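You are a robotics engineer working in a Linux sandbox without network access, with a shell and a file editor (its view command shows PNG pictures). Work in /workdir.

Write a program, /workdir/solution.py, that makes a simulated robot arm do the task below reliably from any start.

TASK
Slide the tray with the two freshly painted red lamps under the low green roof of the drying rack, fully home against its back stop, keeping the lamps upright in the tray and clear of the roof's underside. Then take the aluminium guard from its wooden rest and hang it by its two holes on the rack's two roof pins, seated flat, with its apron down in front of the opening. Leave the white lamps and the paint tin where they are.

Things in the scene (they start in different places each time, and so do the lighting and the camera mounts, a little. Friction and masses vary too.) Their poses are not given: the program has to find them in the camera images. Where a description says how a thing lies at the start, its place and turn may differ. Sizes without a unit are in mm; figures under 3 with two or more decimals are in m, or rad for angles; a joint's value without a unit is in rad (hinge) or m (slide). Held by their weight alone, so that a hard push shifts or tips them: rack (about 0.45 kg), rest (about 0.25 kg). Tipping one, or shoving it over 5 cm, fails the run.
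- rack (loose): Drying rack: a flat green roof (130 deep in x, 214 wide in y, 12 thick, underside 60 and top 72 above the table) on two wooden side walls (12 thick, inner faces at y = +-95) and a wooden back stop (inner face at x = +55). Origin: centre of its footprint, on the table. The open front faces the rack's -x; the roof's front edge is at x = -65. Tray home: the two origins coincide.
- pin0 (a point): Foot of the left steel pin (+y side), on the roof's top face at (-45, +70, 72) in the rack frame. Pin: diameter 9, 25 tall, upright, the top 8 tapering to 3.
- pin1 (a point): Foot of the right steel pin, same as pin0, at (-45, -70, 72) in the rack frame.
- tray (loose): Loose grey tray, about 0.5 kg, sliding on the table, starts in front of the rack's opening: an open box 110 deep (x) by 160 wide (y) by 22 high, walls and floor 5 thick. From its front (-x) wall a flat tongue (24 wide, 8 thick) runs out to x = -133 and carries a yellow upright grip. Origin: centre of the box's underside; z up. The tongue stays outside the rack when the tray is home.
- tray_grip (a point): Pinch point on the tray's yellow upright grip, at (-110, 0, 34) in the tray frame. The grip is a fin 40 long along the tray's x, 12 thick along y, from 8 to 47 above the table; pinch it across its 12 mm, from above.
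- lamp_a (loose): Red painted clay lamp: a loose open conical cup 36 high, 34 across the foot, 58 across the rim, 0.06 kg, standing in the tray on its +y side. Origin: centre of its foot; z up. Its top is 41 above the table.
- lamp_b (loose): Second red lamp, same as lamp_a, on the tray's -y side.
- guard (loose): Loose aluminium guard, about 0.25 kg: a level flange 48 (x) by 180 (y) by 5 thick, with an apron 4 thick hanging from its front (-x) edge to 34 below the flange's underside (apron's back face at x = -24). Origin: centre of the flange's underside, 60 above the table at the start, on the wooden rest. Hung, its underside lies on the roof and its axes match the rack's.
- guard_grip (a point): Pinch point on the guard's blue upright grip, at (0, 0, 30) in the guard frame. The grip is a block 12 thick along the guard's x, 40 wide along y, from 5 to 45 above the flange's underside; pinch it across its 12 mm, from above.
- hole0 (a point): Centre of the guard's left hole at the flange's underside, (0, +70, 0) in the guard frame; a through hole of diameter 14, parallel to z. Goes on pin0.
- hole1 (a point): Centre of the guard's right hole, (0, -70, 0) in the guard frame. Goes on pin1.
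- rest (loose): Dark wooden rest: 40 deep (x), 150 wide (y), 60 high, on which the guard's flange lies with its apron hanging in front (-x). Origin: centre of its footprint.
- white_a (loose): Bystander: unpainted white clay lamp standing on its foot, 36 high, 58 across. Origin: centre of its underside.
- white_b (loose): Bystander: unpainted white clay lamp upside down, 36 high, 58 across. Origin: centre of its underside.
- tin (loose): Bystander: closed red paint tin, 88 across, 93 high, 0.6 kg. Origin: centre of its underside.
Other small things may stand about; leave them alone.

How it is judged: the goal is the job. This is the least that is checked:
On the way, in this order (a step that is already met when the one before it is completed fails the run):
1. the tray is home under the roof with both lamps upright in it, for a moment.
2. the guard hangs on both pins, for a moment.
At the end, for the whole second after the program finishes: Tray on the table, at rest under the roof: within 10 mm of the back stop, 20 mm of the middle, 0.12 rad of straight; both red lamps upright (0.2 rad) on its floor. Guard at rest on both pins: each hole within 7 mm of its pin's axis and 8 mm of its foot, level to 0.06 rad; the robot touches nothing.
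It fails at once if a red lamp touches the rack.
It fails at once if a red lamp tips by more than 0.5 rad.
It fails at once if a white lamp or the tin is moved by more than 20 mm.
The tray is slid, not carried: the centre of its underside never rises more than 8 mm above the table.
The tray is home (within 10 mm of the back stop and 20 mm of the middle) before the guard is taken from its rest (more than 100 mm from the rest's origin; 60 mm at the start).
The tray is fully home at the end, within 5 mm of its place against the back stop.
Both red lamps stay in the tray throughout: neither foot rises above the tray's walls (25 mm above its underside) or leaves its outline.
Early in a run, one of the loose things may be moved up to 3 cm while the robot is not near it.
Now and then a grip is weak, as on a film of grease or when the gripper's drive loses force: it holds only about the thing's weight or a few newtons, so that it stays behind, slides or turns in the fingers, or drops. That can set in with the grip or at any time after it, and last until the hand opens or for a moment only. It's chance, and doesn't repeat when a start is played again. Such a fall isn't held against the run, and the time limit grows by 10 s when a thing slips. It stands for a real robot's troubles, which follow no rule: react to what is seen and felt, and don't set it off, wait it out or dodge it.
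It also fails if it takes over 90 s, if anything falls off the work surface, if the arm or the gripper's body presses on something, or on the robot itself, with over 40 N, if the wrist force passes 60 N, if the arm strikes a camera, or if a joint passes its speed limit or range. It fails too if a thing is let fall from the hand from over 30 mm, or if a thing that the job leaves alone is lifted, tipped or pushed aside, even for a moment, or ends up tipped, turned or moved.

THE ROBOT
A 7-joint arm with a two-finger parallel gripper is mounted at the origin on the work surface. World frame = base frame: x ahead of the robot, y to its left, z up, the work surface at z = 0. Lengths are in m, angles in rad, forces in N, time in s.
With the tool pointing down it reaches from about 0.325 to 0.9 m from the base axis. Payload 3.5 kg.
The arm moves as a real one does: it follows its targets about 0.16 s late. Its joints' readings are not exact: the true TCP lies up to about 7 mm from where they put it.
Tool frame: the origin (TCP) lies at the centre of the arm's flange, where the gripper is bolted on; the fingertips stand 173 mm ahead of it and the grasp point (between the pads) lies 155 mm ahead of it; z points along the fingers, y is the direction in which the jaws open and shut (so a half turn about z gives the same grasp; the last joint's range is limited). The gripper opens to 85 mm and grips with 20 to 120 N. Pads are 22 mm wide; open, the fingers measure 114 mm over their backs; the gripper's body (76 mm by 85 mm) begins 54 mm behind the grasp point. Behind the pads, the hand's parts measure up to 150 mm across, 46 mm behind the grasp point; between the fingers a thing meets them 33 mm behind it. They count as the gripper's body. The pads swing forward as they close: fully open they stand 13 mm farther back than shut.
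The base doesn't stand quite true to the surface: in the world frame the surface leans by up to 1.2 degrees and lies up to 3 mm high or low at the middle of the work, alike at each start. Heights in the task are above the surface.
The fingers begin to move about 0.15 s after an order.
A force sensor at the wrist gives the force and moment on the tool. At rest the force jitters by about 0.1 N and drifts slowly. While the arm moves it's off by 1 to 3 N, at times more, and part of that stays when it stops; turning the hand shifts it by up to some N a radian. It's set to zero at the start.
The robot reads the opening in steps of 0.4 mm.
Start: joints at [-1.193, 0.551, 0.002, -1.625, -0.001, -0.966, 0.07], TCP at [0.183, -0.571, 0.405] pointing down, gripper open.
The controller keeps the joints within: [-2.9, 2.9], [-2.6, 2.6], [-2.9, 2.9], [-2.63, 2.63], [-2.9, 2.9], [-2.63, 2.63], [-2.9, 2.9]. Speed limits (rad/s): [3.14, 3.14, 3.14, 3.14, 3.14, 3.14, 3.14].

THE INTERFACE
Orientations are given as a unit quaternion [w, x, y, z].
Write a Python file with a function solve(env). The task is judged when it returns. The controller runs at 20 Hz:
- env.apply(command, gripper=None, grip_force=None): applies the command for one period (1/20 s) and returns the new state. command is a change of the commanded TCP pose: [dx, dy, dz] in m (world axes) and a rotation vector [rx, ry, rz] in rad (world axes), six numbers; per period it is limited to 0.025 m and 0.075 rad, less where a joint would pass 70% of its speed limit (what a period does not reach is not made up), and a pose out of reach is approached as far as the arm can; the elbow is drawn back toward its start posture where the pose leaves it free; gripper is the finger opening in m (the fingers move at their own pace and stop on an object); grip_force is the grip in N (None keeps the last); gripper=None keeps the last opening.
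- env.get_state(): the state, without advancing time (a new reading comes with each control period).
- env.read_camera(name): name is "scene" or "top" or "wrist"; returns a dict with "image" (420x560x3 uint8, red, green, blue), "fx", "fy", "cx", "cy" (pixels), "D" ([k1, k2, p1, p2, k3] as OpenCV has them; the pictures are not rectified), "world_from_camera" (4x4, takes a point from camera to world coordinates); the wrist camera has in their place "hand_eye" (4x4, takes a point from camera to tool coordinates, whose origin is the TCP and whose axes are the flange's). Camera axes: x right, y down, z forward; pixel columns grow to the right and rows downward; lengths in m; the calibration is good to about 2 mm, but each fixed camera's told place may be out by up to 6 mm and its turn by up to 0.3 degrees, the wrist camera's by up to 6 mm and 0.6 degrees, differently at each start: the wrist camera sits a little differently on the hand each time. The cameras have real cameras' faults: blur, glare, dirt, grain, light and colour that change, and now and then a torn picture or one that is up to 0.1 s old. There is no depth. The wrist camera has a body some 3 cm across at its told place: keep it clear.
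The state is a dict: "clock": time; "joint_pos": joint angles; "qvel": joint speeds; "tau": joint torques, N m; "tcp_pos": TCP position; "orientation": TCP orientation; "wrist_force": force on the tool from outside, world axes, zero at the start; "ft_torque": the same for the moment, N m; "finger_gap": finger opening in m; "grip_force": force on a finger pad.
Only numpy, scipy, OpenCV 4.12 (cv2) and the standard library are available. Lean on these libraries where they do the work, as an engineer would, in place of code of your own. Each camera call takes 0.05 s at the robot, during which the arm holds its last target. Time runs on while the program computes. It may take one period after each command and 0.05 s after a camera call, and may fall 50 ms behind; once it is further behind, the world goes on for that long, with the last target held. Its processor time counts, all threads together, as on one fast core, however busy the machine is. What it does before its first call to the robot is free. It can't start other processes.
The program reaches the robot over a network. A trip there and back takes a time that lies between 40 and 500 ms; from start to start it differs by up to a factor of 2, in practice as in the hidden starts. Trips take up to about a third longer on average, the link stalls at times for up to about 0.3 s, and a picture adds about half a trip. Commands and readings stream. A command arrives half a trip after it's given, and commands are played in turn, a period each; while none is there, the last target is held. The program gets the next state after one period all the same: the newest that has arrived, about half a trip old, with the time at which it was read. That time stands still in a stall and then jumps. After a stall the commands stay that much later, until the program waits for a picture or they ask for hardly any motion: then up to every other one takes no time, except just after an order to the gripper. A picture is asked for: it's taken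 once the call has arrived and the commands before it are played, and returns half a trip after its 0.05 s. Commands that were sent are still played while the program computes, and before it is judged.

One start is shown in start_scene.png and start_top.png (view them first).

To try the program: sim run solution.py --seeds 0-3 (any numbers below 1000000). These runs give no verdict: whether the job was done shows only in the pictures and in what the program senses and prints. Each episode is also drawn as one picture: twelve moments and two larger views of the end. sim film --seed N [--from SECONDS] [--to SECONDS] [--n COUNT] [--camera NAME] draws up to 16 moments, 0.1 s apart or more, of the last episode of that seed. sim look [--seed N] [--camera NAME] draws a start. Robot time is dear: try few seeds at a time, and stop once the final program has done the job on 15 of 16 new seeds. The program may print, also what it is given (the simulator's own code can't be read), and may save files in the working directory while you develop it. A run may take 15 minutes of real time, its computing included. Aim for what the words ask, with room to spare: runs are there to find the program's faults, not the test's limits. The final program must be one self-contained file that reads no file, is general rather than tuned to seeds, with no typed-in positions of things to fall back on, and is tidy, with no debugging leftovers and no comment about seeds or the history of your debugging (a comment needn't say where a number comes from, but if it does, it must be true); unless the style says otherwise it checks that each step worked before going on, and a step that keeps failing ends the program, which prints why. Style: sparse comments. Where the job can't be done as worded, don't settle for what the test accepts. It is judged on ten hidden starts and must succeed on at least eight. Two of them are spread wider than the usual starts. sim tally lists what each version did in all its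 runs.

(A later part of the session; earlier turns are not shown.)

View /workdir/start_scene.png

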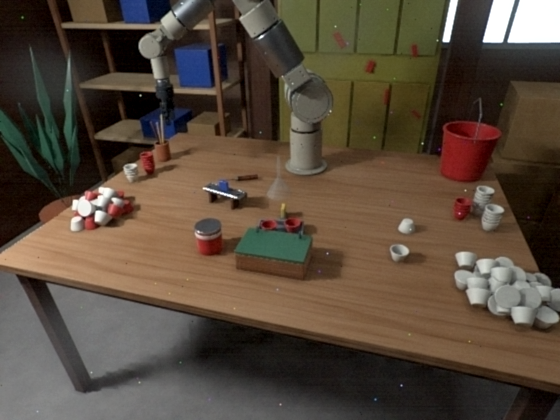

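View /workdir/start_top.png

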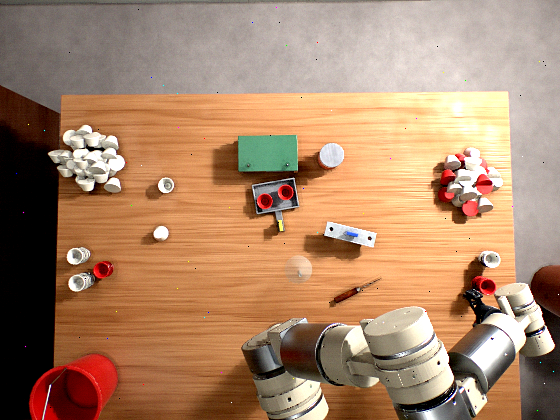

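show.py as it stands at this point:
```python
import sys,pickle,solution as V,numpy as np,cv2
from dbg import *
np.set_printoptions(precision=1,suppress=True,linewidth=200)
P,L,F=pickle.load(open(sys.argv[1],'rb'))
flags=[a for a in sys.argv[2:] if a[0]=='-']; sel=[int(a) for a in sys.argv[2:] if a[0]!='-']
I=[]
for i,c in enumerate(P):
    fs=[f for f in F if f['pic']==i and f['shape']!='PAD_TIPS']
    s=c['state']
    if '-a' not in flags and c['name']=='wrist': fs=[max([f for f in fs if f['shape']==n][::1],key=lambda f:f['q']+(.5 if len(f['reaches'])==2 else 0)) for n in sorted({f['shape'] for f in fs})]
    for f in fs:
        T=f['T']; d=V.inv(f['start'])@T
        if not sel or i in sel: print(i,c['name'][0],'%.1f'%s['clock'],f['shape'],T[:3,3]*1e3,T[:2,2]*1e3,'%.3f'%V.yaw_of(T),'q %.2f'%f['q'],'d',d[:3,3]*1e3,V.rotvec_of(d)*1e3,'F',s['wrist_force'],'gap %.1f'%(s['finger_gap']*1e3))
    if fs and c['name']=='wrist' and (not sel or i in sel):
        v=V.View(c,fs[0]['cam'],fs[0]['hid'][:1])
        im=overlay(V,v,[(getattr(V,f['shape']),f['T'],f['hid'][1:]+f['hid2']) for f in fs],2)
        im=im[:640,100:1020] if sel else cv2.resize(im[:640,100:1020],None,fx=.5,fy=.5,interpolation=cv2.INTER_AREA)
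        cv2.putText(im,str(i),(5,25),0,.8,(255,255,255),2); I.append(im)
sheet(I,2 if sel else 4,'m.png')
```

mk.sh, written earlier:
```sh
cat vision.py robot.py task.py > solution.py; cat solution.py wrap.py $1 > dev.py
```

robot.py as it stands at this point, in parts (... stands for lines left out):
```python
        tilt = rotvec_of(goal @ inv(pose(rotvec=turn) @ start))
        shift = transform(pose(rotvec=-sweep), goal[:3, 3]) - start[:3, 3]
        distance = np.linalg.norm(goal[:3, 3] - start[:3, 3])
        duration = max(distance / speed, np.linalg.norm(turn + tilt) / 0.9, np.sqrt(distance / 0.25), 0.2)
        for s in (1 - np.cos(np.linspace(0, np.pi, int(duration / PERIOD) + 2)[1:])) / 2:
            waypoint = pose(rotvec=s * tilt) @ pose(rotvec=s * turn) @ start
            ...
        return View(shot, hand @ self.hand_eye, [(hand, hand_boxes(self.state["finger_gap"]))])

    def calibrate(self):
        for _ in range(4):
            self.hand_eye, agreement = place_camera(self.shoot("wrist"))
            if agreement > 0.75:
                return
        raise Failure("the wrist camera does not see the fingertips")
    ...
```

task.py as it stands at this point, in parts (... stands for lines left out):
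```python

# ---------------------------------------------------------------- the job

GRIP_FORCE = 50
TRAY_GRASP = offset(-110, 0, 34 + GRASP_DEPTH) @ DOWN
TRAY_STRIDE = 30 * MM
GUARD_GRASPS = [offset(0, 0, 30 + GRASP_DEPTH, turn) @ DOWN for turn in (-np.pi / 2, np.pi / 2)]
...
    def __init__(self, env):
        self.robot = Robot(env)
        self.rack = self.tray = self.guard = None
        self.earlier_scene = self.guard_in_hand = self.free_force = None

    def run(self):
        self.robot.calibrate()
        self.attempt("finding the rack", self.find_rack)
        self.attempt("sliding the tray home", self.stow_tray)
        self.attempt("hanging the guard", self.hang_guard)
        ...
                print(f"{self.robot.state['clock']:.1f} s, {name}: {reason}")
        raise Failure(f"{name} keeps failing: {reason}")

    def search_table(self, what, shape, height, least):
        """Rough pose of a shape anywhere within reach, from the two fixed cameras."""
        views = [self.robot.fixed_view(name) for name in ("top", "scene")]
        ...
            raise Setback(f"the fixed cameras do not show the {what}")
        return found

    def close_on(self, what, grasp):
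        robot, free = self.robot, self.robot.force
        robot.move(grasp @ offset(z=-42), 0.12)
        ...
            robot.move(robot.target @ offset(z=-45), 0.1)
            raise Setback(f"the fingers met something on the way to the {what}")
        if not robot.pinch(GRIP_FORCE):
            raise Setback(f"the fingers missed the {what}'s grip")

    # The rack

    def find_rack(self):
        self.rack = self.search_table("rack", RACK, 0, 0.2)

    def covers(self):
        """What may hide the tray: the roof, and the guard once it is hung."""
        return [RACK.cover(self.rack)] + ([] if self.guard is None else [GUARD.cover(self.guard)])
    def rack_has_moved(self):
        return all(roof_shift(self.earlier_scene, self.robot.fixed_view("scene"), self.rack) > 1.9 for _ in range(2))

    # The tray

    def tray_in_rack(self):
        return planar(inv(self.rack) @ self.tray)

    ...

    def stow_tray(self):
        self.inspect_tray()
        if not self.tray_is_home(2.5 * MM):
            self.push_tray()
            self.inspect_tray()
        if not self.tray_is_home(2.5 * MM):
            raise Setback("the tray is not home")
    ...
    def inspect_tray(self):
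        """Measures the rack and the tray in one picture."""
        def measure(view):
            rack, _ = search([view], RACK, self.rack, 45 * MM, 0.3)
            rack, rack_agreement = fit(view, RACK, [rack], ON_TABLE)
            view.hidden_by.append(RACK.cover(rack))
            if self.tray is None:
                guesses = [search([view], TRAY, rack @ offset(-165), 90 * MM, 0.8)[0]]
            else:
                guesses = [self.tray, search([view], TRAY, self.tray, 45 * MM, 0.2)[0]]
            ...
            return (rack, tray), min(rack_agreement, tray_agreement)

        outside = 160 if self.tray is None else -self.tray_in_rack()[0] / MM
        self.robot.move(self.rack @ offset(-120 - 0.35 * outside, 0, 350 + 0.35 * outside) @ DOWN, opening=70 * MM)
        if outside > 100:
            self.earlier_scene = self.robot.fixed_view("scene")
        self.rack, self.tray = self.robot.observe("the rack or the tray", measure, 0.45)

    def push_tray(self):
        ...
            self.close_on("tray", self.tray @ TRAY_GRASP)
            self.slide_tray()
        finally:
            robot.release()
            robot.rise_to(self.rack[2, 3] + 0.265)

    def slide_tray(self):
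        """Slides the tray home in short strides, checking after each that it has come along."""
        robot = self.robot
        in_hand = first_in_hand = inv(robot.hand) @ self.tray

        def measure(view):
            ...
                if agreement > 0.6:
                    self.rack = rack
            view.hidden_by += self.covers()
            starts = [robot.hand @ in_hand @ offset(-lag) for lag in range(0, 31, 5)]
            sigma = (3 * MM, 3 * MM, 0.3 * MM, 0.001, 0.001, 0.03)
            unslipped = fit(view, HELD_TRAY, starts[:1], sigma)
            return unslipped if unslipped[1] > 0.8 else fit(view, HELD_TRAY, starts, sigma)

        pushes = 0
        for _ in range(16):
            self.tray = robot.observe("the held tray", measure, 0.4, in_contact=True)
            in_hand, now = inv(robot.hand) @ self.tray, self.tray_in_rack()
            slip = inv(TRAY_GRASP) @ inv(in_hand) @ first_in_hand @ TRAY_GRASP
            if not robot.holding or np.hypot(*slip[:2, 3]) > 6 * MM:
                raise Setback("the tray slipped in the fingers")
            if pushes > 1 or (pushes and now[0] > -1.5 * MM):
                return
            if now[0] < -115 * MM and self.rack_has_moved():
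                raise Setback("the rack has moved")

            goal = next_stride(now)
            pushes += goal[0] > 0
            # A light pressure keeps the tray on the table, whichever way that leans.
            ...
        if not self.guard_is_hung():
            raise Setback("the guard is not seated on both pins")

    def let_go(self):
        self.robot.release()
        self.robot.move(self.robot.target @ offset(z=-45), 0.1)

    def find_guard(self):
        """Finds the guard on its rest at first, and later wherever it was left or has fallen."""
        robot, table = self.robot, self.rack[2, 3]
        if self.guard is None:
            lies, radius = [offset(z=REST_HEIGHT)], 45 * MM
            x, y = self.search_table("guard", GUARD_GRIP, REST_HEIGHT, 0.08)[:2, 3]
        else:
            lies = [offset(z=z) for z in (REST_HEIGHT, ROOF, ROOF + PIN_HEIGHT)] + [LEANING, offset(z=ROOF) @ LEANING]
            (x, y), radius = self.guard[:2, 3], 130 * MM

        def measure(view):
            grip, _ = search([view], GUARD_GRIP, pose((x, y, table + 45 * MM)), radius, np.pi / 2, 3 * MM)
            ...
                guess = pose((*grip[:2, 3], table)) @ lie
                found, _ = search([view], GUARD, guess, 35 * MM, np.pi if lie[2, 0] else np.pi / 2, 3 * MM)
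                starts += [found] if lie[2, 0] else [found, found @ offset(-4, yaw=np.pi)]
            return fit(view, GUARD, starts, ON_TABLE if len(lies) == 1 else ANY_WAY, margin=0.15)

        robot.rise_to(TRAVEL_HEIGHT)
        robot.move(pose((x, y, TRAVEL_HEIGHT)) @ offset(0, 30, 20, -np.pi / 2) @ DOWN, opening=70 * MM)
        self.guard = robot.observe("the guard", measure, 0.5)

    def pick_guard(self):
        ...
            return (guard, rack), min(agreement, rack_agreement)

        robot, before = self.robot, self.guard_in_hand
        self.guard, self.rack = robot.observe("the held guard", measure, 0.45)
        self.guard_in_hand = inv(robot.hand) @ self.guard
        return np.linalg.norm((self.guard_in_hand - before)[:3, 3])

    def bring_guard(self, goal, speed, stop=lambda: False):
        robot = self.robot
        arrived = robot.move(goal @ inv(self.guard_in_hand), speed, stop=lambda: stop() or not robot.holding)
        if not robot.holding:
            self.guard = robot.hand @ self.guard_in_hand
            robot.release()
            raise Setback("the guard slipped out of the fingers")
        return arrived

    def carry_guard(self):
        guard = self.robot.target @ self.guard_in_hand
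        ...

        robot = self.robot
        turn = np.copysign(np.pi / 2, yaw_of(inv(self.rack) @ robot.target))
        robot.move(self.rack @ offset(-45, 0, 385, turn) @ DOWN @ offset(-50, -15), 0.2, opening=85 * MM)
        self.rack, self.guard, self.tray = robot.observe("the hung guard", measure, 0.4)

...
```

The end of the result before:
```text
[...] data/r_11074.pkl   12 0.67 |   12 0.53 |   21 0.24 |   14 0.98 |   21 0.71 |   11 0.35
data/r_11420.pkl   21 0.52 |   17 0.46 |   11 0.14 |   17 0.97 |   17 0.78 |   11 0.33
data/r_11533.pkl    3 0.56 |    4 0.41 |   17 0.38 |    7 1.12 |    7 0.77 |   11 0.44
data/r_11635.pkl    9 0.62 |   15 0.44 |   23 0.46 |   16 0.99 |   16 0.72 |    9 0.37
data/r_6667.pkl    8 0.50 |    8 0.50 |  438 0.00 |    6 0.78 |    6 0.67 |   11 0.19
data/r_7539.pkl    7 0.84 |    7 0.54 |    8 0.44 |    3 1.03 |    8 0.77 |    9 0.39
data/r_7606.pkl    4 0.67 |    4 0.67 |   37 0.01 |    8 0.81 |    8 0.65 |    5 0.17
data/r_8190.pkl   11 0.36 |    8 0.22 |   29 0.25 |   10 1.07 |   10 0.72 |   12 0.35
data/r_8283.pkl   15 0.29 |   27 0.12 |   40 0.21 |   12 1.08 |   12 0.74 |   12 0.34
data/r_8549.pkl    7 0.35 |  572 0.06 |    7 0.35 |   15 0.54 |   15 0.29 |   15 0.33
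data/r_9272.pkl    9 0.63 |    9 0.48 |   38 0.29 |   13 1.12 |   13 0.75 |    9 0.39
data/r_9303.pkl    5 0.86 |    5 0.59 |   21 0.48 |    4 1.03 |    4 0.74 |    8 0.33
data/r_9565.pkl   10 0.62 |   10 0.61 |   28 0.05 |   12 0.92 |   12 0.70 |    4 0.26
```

```bash
cd /workdir; python3 - <<'E'
def sub(f,R):
    s=open(f).read()
    for a,b in R:
        assert a in s,a
        s=s.replace(a,b)
    open(f,'w').write(s)
sub('robot.py',[("np.linalg.norm(turn + tilt) / 0.9, np.sqrt(distance / 0.25), 0.2)","np.sqrt(distance / 0.25), abs(turn[2]) / 0.9, np.linalg.norm(tilt) / 0.4, 0.2)"),
("agreement > 0.75","agreement > 0.7")])
s=open('task.py').read()
a=s.index("    def search_table("); b=s.index("    def close_on(")
s=s[:a]+'''    def survey(self):
        """Rough poses of the rack and the guard, from both fixed cameras and the raised wrist camera."""
        robot = self.robot
        views = [robot.fixed_view(name) for name in ("top", "scene")]
        robot.rise_to(TRAVEL_HEIGHT)
        robot.move(offset(y=self.sidestep) @ LOOKOUT, opening=70 * MM)
        robot.settle()
        views.append(robot.wrist_view())
        rack, rack_score = search(views, RACK, WORKSPACE, 0.5, np.pi / 2, 5 * MM)
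        guard, guard_score = search(views, GUARD_GRIP, WORKSPACE @ offset(z=REST_HEIGHT), 0.55, np.pi / 2, 5 * MM)
        if rack_score < 0.3 or guard_score < 0.12:
            raise Setback("the cameras do not show the rack and the guard")
        return rack, guard

'''+s[b:]
open('task.py','w').write(s)
sub('task.py',[
("GRIP_FORCE = 50\n","WORKSPACE = offset(550)\nLOOKOUT = offset(450, 0, 600) @ DOWN\nGRIP_FORCE = 50\n"),
("        self.earlier_scene = self.guard_in_hand = self.free_force = None\n","        self.guard_hint = self.guard_in_hand = self.earlier_scene = self.free_force = None\n        self.sidestep = 0\n"),
('''        self.attempt("finding the rack", self.find_rack)''','''        self.rack, self.guard_hint = self.attempt("surveying the table", self.survey)'''),
('''        for _ in range(4):
            try:
''','''        """Tries a step up to four times, looking from a little to the side (mm) in case of glare."""
        for self.sidestep in (0, 40, -40, 0):
            try:
'''),
('''    # The rack

    def find_rack(self):
        self.rack = self.search_table("rack", RACK, 0, 0.2)

''','''    # The tray

'''),
('''    # The tray

    def tray_in_rack''','''    def tray_in_rack'''),
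('''            raise Setback(f"the fingers missed''','''            robot.release()
            raise Setback(f"the fingers missed'''),
("self.rack, 45 * MM, 0.3)","self.rack, 55 * MM, 0.3)"),
("offset(-165), 90 * MM, 0.8)","offset(-165), 115 * MM, 0.8)"),
('''        self.robot.move(self.rack @ offset(-120 - 0.35 * outside, 0, 350 + 0.35 * outside) @ DOWN, opening=70 * MM)
''','''        viewpoint = offset(-120 - 0.35 * outside, self.sidestep, 350 + 0.35 * outside)
        self.robot.move(self.rack @ viewpoint @ DOWN, opening=70 * MM)
'''),
('"the rack or the tray", measure, 0.45','"the rack or the tray", measure, 0.5'),
("tray_is_home(2.5 * MM)","tray_is_home(3 * MM)"),
("in_hand = first_in_hand = inv(robot.hand) @ self.tray","in_hand = inv(robot.hand) @ self.tray"),
("for lag in range(0, 31, 5)]","for lag in (0, -5, 5, 10, 15, 20, 25, 30)]"),
('''        pushes = 0
        for _ in range(16):
            self.tray = robot.observe("the held tray", measure, 0.4, in_contact=True)
            in_hand, now = inv(robot.hand) @ self.tray, self.tray_in_rack()
''','''        pushes = 0
        for stride in range(18):
            try:
                self.tray = robot.observe("the held tray", measure, 0.4, in_contact=True)
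            except Setback:
                # Nearly home, the roof hides most of the tray; it is inspected after letting go.
                if self.tray_in_rack()[0] < -35 * MM:
                    raise
                self.tray = robot.hand @ in_hand
            in_hand, now = inv(robot.hand) @ self.tray, self.tray_in_rack()
            if stride == 0:
                first_in_hand = in_hand
'''),
('''        if self.guard is None:
            lies, radius = [offset(z=REST_HEIGHT)], 45 * MM
            x, y = self.search_table("guard", GUARD_GRIP, REST_HEIGHT, 0.08)[:2, 3]
        else:
            lies = [offset(z=z) for z in (REST_HEIGHT, ROOF, ROOF + PIN_HEIGHT)] + [LEANING, offset(z=ROOF) @ LEANING]
            (x, y), radius = self.guard[:2, 3], 130 * MM
''','''        x, y = (self.survey()[1] if self.guard_hint is None else self.guard_hint)[:2, 3]
        self.guard_hint = None
        lies, radius, sigma = [offset(z=REST_HEIGHT)], 70 * MM, ON_TABLE
        if self.guard is not None:
            lies += [offset(z=ROOF), offset(z=ROOF + PIN_HEIGHT), LEANING, offset(z=ROOF) @ LEANING]
            radius, sigma = 130 * MM, ANY_WAY
'''),
("ON_TABLE if len(lies) == 1 else ANY_WAY","sigma"),
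('''offset(0, 30, 20, -np.pi / 2) @ DOWN, opening=70 * MM)
        self.guard = robot.observe("the guard", measure, 0.5)''','''offset(self.sidestep, 40, 30, -np.pi / 2) @ DOWN, opening=70 * MM)
        self.guard = self.guard_hint = robot.observe("the guard", measure, 0.6)'''),
('''    def let_go(self):
''','''    def let_go(self):
        self.guard_hint = self.guard
'''),
('''        self.guard, self.rack = robot.observe("the held guard", measure, 0.45)
''','''        try:
            guard, rack = robot.observe("the held guard", measure, 0.45)
        finally:
            self.check_grip()
        self.guard, self.rack = guard, rack
'''),
('''        if not robot.holding:
            self.guard = robot.hand @ self.guard_in_hand
            robot.release()
            raise Setback("the guard slipped out of the fingers")
        return arrived
''','''        self.check_grip()
        return arrived

    def check_grip(self):
        if not self.robot.holding:
            self.guard_hint = self.robot.hand @ self.guard_in_hand
            self.robot.release()
            raise Setback("the guard slipped out of the fingers")
'''),
('''        robot.move(self.rack @ offset(-45, 0, 385, turn) @ DOWN @ offset(-50, -15), 0.2, opening=85 * MM)''',
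'''        robot.move(self.rack @ offset(self.sidestep - 45, 0, 385, turn) @ DOWN @ offset(-50, -15), 0.2, 85 * MM)'''),
])
E
mk(){ (cat inj.py; echo "$2") > i.py; sh mk.sh i.py; cp dev.py dev_$1.py; }
mk a "LEN=6;WIDE=.016;WHEN=lambda p,st,c:p[2]>.32 and p[1]>-.26"
mk c "LEN=22;WIDE=.014;WHEN=lambda p,st,c:p[2]<.2 and st['clock']>16 and c[0]>.0002"
mk e "WHEN=lambda p,st,c:False
_ns=next_stride; _h=Job.tray_is_home; _J=[]
def next_stride(now):
    if _J[0].guard is not None: return _ns(now)
    g=_ns(now+[.007,0,0])-[.007,0,0]
    return g
_tr=Job.tray_in_rack
def _tir(s):
    _J[:]=[s]; return _tr(s)+[.007*(s.guard is None),0,0]
Job.tray_in_rack=_tir; next_stride=_ns"
sim run dev_a.py --seeds 29; sim run dev_c.py --seeds 28; sim run dev_e.py --seeds 30
```

```text
seed 29: ran (69.73 s, 3.67 s of it while the program computed)
  peaks (forces smoothed over 0.04 s; joint_speed as a share of its limit): {'wrist_N': 13.12, 'joint_speed': 0.41}
  printed:
    inject 34.0167 [ 0.57324581 -0.25011209  0.32987574]
    35.3 s, hanging the guard: the guard slipped out of the fingers
    43.9 s, hanging the guard: the guard is not where it should be seen
    57.9 s, hanging the guard: the fingers missed the guard's grip
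    68.2 s, hanging the guard: the fingers missed the guard's grip
    stopped: hanging the guard keeps failing: the fingers missed the guard's grip
    end 68.2
    data/r_7669.pkl
seed 29 drawn, picture: /workdir/pics/film_26_29.png
1 run
seed 28: ran (56.54 s, 2.02 s of it while the program computed)
  peaks (forces smoothed over 0.04 s; joint_speed as a share of its limit): {'wrist_N': 19.0, 'joint_speed': 0.35}
  printed:
    inject 16.0083 [0.46146977 0.27104115 0.18493724]
    19.4 s, sliding the tray home: the tray slipped in the fingers
    32.1 s, sliding the tray home: the tray is not home
    done: tray -1.7 mm from the back stop, -3.6 mm aside, turned -0.000 rad; holes [[1.3, 0.2, -1.5], [0.9, 0.2, -0.5]] mm from the pins' feet
    end 55.1333
    data/r_10928.pkl
seed 28 drawn, picture: /workdir/pics/film_27_28.png
1 run
seed 30: ran (46.64 s, 1.27 s of it while the program computed)
  peaks (forces smoothed over 0.04 s; joint_speed as a share of its limit): {'wrist_N': 14.14, 'joint_speed': 0.23}
  printed:
    done: tray 3.4 mm from the back stop, 1.1 mm aside, turned -0.014 rad; holes [[1.5, -0.1, 0.2], [0.8, -0.1, 1.5]] mm from the pins' feet
    end 45.2583
    data/r_5057.pkl
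seed 30 drawn, picture: /workdir/pics/film_28_30.png
1 run
```

View /workdir/pics/film_26_29.png

```bash
cd /workdir; python3 show.py data/r_5057.pkl | tail -22|cut -c1-120; echo; python3 show.py data/r_10928.pkl | cut -c1-140; cp m.png m0.png; echo;  python3 show.py data/r_7669.pkl | tail -12; python3 show.py data/r_7669.pkl 22 24 28 29 30 31 32 33 >/dev/null
```

View /workdir/m.png

View /workdir/m0.png

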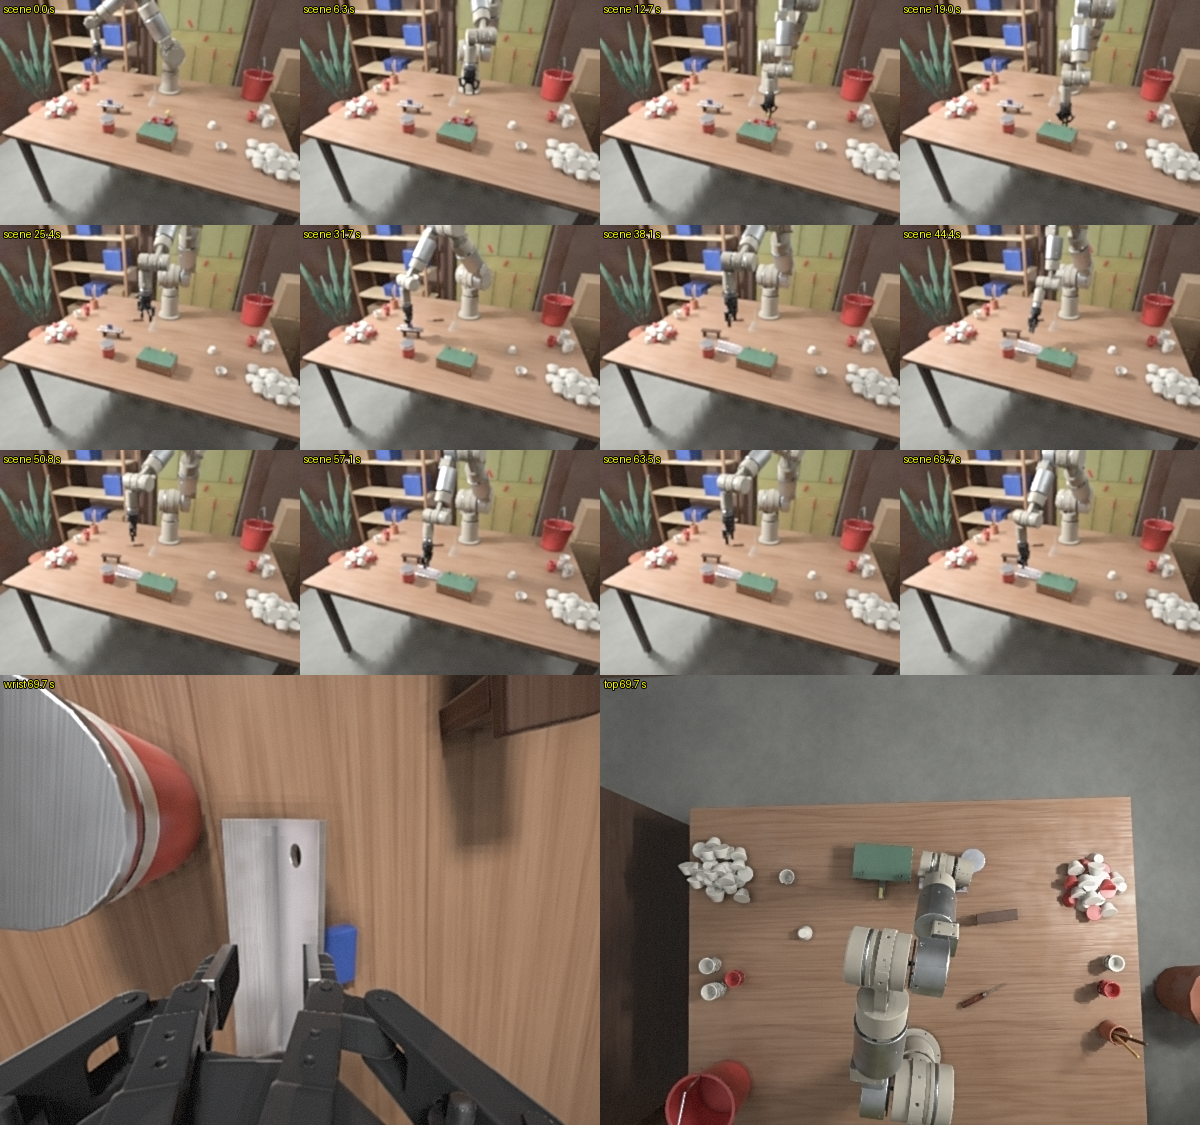

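```text
6 w 7.9 TRAY [470.9 218.   -5.6] [-0.4  0.1] -0.140 q 0.92 d [-0.8 -0.9 -0.4] [ 0.1 -0.1  2. ] F [-0.3 -1.  -0. ] gap 31
7 w 10.9 HELD_TRAY [470.3 217.7  -5.5] [-0.3  0.1] -0.139 q 0.94 d [-0.4 -0.2  0.2] [ 0.2 -0.   1. ] F [-0.9  0.1  5.9] 
9 w 12.8 HELD_TRAY [484.9 196.3  -5.4] [0.5 0.2] 0.004 q 0.93 d [-0.4 -0.1  0.2] [ 0.2 -0.  -1.4] F [-1.9  0.4  2.2] gap
11 w 14.5 HELD_TRAY [515.  192.6  -5.1] [0.7 0.6] 0.025 q 0.94 d [-0.4 -0.2  0.2] [ 0.2 -0.  -2. ] F [-3.9 -0.5  6.4] ga
12 w 16.1 HELD_TRAY [544.4 192.4  -4.9] [1.3 0.7] 0.029 q 0.93 d [-0.3  0.1  0.2] [ 0.2 -0.   1. ] F [-4.  -0.4  6. ] ga
13 w 17.6 HELD_TRAY [573.7 192.8  -4.8] [1.9 0.9] 0.028 q 0.96 d [-0.4 -0.1  0.2] [ 0.1  0.  -1. ] F [-3.9 -0.2  5.6] ga
14 w 19.2 HELD_TRAY [604.  195.4  -4.1] [ 0.2 -0.6] 0.034 q 0.95 d [-0.1  0.2 -0. ] [ 0.  -0.   2.9] F [-2.3 -2.2  0.8] 
14 w 19.2 RACK [622. 194.  -5.] [-0.2  0.1] 0.031 q 0.93 d [-3. -0.  0.] [ 0.  -0.   2.7] F [-2.3 -2.2  0.8] gap 11.3
15 w 20.9 HELD_TRAY [617.7 195.1  -4.1] [0.1 0. ] 0.030 q 0.96 d [ 0.2 -0.  -0. ] [ 0. -0.  0.] F [-2.6 -2.2  2. ] gap 1
15 w 20.9 RACK [622.2 194.   -5. ] [-0.2  0.1] 0.027 q 1.00 d [ 0.1 -0.  -0. ] [-0.   0.  -3.8] F [-2.6 -2.2  2. ] gap 1
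16 w 23.4 RACK [623.3 193.3  -4.4] [-1.7  0. ] 0.029 q 1.00 d [-1.4 -0.7  0.6] [ 0.1 -1.5  1.6] F [-0.  -1.3  0.1] gap 7
16 w 23.4 TRAY [619.  194.3  -4.4] [-1.7  0. ] 0.019 q 0.90 d [ 1.2 -0.8  0. ] [ -0.   -0.  -11.1] F [-0.  -1.3  0.1] ga
17 w 26.6 GUARD [ 483.5 -318.3   58.8] [0.3 1.9] 0.108 q 0.89 d [-1.5 -0.2  3.1] [-1.9  0.5 29.7] F [ 0.6  0.5 -0.2] gap
18 w 28.3 GUARD [ 483.7 -316.6   59.7] [-0.2  0.4] 0.109 q 0.87 d [0.3 1.7 0.9] [-0.5 -0.2  0.8] F [0.3 0.1 0.2] gap 34.
19 w 31.7 GUARD [ 483.5 -316.4   69.5] [0.2 0.2] 0.107 q 0.93 d [ 0.  -0.   0.4] [-0.   0.  -1.2] F [ 0.5  0.2 -2.1] gap
20 w 36.5 GUARD [622.8 192.9 145. ] [-0.9  0.5] 0.030 q 0.80 d [-0.1 -0.   0.7] [-0.1  0.1  0.7] F [ 0.4  0.2 -2.2] gap 
20 w 36.5 RACK [621.4 190.   -4.6] [-1.7  1.4] 0.027 q 1.00 d [-2.  -3.2 -0.3] [-1.4 -0.  -1.5] F [ 0.4  0.2 -2.2] gap 1
21 w 38.7 GUARD [575.6 189.2  99.7] [-2.4  1.2] 0.028 q 0.86 d [-0.1 -0.   0.8] [-0.1  0.   0.4] F [ 0.5  0.5 -1.9] gap 
21 w 38.7 RACK [621.9 190.7  -4.6] [-1.7  1.5] 0.028 q 0.88 d [0.5 0.6 0. ] [-0.1 -0.   0.5] F [ 0.5  0.5 -1.9] gap 11.3
22 w 45.2 GUARD [577.8 188.   69.1] [-4.8 11.9] 0.027 q 0.85 d [ 0.9 -1.6  1.8] [-10.5  -2.8  -0.9] F [0.4 0.5 0. ] gap 
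22 w 45.2 RACK [621.9 189.4  -3.6] [-3.4  2.5] 0.032 q 1.00 d [-0.1 -1.4  1. ] [-1.  -1.6  4.1] F [0.4 0.5 0. ] gap 84.9
22 w 45.2 TRAY [618.4 190.4  -3.6] [-3.4  2.6] 0.018 q 0.89 d [-0.6 -2.6  0. ] [-0.1 -0.  -5.1] F [0.4 0.5 0. ] gap 84.9

5 w 6.0 RACK [652.6 231.8  -4. ] [-0.1  0.1] -0.194 q 1.00 d [ 0.2 -0.6 -4. ] [ -0.1  -0.1 -19.8] F [0.2 0.5 0.3] gap 70.1
5 w 6.0 TRAY [487.2 250.4  -4.2] [-0.2  0.1] 0.003 q 0.67 d [ 1.4 -0.8 -0.2] [ 0.  -0.   9.4] F [0.2 0.5 0.3] gap 70.1
6 w 7.9 TRAY [486.5 252.1  -5.2] [-0.2  0. ] 0.002 q 0.93 d [-0.7  1.7 -1. ] [ 0.1 -0.1 -1. ] F [0.2 0.9 0.3] gap 31.9
7 w 10.8 HELD_TRAY [485.9 252.2  -4.9] [-0.7 -0.4] 0.008 q 0.92 d [-0.8  0.   0.1] [ 0.1 -0.   6.9] F [0.1 4.2 5.9] gap 11.3
9 w 12.4 HELD_TRAY [508.6 249.7  -5.1] [5.9 3.9] -0.136 q 0.86 d [ 0.1 -0.1  0.2] [ 0.1  0.1 -3.6] F [-6.9  0.  15.3] gap 11.3
11 w 13.8 HELD_TRAY [524.6 252.5  -4.7] [5.3 3.4] -0.198 q 0.85 d [ 0.  -0.2  0.2] [ 0.1  0.  -2.6] F [-3.9 -0.5  7.1] gap 11.3
13 w 15.4 HELD_TRAY [556.6 250.5  -4. ] [1.1 0.9] -0.193 q 0.90 d [-0.1 -0.5 -0.2] [-0.  -0.1 -2.1] F [-1.3  0.1 -1.7] gap 11.3
14 w 16.8 HELD_TRAY [585.1 245.6  -3.7] [-0.4 -0.1] -0.193 q 0.74 d [-1.6 -0.3 -0. ] [ 0.1 -0.   0.7] F [0.4 0.7 0.1] gap 14.2
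15 w 18.2 HELD_TRAY [585.1 245.4  -4.2] [0.7 0.5] -0.194 q 0.88 d [-29.5   0.4  -0. ] [ 0. -0. -0.] F [0.3 0.9 0.2] gap 0.0
16 w 21.0 RACK [650.6 232.4  -2.6] [-1.   0.3] -0.196 q 1.00 d [-2.1  0.1  1.5] [-0.  -0.9 -1.6] F [0.2 0.6 0.3] gap 70.1
16 w 21.0 TRAY [586.8 243.7  -2.7] [-1.1  0.4] -0.193 q 0.77 d [ 2.1 -1.3 -0.1] [-0.  -0.   1.7] F [0.2 0.6 0.3] gap 70.1
17 w 22.5 TRAY [585.5 244.7  -4. ] [-1.2  0.3] -0.191 q 0.85 d [-1.5  0.7 -1.3] [ 0.1 -0.1  1.8] F [0.3 0.6 0.2] gap 31.9
18 w 25.4 HELD_TRAY [585.4 244.4  -3.7] [-2.2  0.2] -0.186 q 0.83 d [-0.4 -0.2  0.1] [ 0.1 -0.   7.6] F [0.6 3.1 1.8] gap 11.3
19 w 26.8 HELD_TRAY [612.6 236.1  -3.8] [2.1 3.4] -0.205 q 0.55 d [-0.1 -0.2 -0. ] [ 0.  -0.  -3.5] F [-6.   1.6 11.2] gap 11.3
20 w 28.2 HELD_TRAY [640.5 231.7  -3.5] [2.6 3.6] -0.204 q 0.62 d [-1.6 -0.5 -0. ] [ 0.  -0.  -7.9] F [-5.8  1.7 11.1] gap 11.3
20 w 28.2 RACK [648.7 232.7  -2.6] [-1.   0.3] -0.198 q 0.98 d [-1.9  0.   0. ] [-0.  -0.  -1.8] F [-5.8  1.7 11.1] gap 11.3
21 w 29.7 HELD_TRAY [650.4 229.9  -3.4] [3.6 3.6] -0.198 q 0.77 d [ 0.4 -0.   0. ] [ 0.  -0.  -1.4] F [-6.3  2.1  8.8] gap 11.3
21 w 29.7 RACK [652.4 232.   -2.5] [-1.   0.3] -0.193 q 0.98 d [ 3.7  0.  -0. ] [0.  0.  4.3] F [-6.3  2.1  8.8] gap 11.3
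22 w 32.1 RACK [653.7 231.6  -2.8] [-2.4  0.6] -0.191 q 1.00 d [-1.6  1.9 -0.3] [ 0.  -1.4  2.1] F [0.3 1.  0.5] gap 70.1
22 w 32.1 TRAY [656.1 243.2  -2.8] [-2.4  0.6] -0.065 q 0.53 d [ 3.  14.2 -0. ] [  0.    0.  133.1] F [0.3 1.  0.5] gap 70.1
23 w 33.6 RACK [653.5 232.   -4.8] [-3.5  0.9] -0.192 q 0.97 d [-2.3 -2.6 -1.9] [-0.1 -1.1 -1.1] F [0.4 0.5 0.4] gap 70.1
23 w 33.6 TRAY [654.3 229.8  -4.8] [-3.5  0.9] -0.179 q 0.80 d [ -1.  -13.6  -0. ] [   0.    -0.  -113.5] F [0.4 0.5 0.4] gap 70.1
24 w 36.4 GUARD [ 395.  -316.2   58.2] [-1.1  1. ] -0.092 q 0.80 d [-1.8 -2.4  3. ] [ -0.9  -1.2 -13.1] F [-0.4 -0.3  0.2] gap 70.1
25 w 38.0 GUARD [ 395.7 -314.7   56.8] [-1.6  0.6] -0.090 q 0.78 d [ 0.6  1.6 -1.5] [-0.4 -1.7  1.5] F [-0.4  0.1  0.3] gap 34.1
26 w 41.3 GUARD [ 395.5 -314.4   67.4] [-1.   0.6] -0.089 q 0.83 d [-0.1 -0.   0.9] [-0.2 -0.   1.7] F [-0.2 -0.4 -2.6] gap 11.3
27 w 46.4 GUARD [652.4 231.8 142.3] [-2.6  1.4] -0.196 q 0.77 d [-0.  -0.   1.5] [-0.3  0.1 -3. ] F [-0.1 -0.8 -2.4] gap 11.3
27 w 46.4 RACK [650.1 231.   -3.9] [-3.2  1.5] -0.186 q 1.00 d [-3.1 -1.6  0.9] [-0.6  0.1  6.3] F [-0.1 -0.8 -2.4] gap 11.3
28 w 48.5 GUARD [604.8 239.8  99.7] [-3.6  1.6] -0.184 q 0.73 d [-0.1 -0.   1.5] [-0.3  0.   2.4] F [-0.1 -0.2 -2.3] gap 11.3
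28 w 48.5 RACK [650.7 231.6  -3.9] [-3.2  1.7] -0.186 q 1.00 d [0.6 0.7 0. ] [-0.1 -0.   0.6] F [-0.1 -0.2 -2.3] gap 11.3
29 w 55.1 GUARD [606.1 239.2  69.6] [-5.2  9.5] -0.188 q 0.85 d [ 0.  -0.9  1.7] [-7.3 -3.4 -2.4] F [-0.7 -0.1 -0.2] gap 84.9
29 w 55.1 RACK [649.5 230.8  -1.2] [-3.4  2.1] -0.185 q 1.00 d [-1.1 -1.   2.7] [-0.4 -0.3  0.6] F [-0.7 -0.1 -0.2] gap 84.9
29 w 55.1 TRAY [650.5 226.9  -1.2] [-3.4  2.1] -0.185 q 0.54 d [-2.1 -2.4 -0. ] [ 0.   0.  -7.2] F [-0.7 -0.1 -0.2] gap 84.9

18 w 23.9 TRAY [713.5  91.4  -3.8] [-0.8  0.2] -0.102 q 0.86 d [ 0.4 -1.2  0. ] [-0.1  0.  -7.5] F [-3.8  1.3  0.1] gap 70.1
19 w 26.9 GUARD [ 501.7 -325.1   59.1] [-1.1 -0.5] 0.105 q 0.93 d [-0.3 -0.1  2.9] [ 0.4 -1.1 26.3] F [ 0.8 -0.9 -0. ] gap 70.1
20 w 28.6 GUARD [ 501.8 -324.3   57.7] [-2.   0.5] 0.108 q 0.82 d [ 0.1  0.8 -1.4] [-0.7 -1.9  3.4] F [ 0.4 -0.3  0.5] gap 34.1
21 w 32.0 GUARD [ 501.7 -324.5   68.1] [-1.8  0.5] 0.113 q 0.80 d [-0. -0.  1.] [-0.2  0.   5.8] F [ 0.6 -0.7 -2.6] gap 11.3
22 w 37.2 GUARD [ 615.5 -133.3   10.6] [-526.7   60.7] 3.035 q 0.67 d [-20.1   9.2 -45.6] [-858.6   18.5 2992.6] F [ 0.8 -0.9  0.2] gap 70.1
23 w 43.3 GUARD [ 617.8 -131.    -0.3] [-563.1  -36.6] 3.022 q 0.25 d [  4.1  -2.5 -10.3] [-100.9   33.3   -8.9] F [-4.2 -3.6 -1.2] gap 34.1
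24 w 43.6 GUARD [ 617.5 -130.4    2.5] [-559.7    1.2] 3.002 q 0.29 d [ 2.9 -3.1 -7.7] [-63.1  31.8 -26.8] F [-4.4 -3.4 -1.5] gap 34.1
25 w 43.9 GUARD [ 617.7 -131.3    2.1] [-529.8   78.9] 3.005 q 0.26 d [ 2.9 -2.3 -8.3] [ 17.6   6.2 -25.2] F [-4.3 -3.6 -1.2] gap 34.1
26 w 49.0 GUARD [ 624.4 -144.6   36.9] [-160.8  -32.4] 3.040 q 0.74 d [  5.3   4.5 -19.3] [  240.4    81.3 -3072.3] F [ 0.7 -1.3  0.1] gap 70.1
27 w 54.9 GUARD [ 622.7 -144.8   42.8] [-209.8   40.2] 3.040 q 0.64 d [0.7 0.  6.1] [67.2 57.   1.6] F [-5.6 -3.  -0.3] gap 34.1
28 w 62.7 GUARD [ 627.3 -152.    59.7] [12.8 13.3] -0.110 q 0.63 d [ 3.1 -0.9  3.5] [-14.9  10.9  46.7] F [ 0.5 -0.7 -0.2] gap 70.1
29 w 65.1 GUARD [ 626.3 -151.3   49.3] [ 0.4 -0.3] -0.104 q 0.51 d [ -1.1   0.6 -10.4] [0.3 0.5 6.4] F [ 0.8 -1.3  0. ] gap 34.1
```

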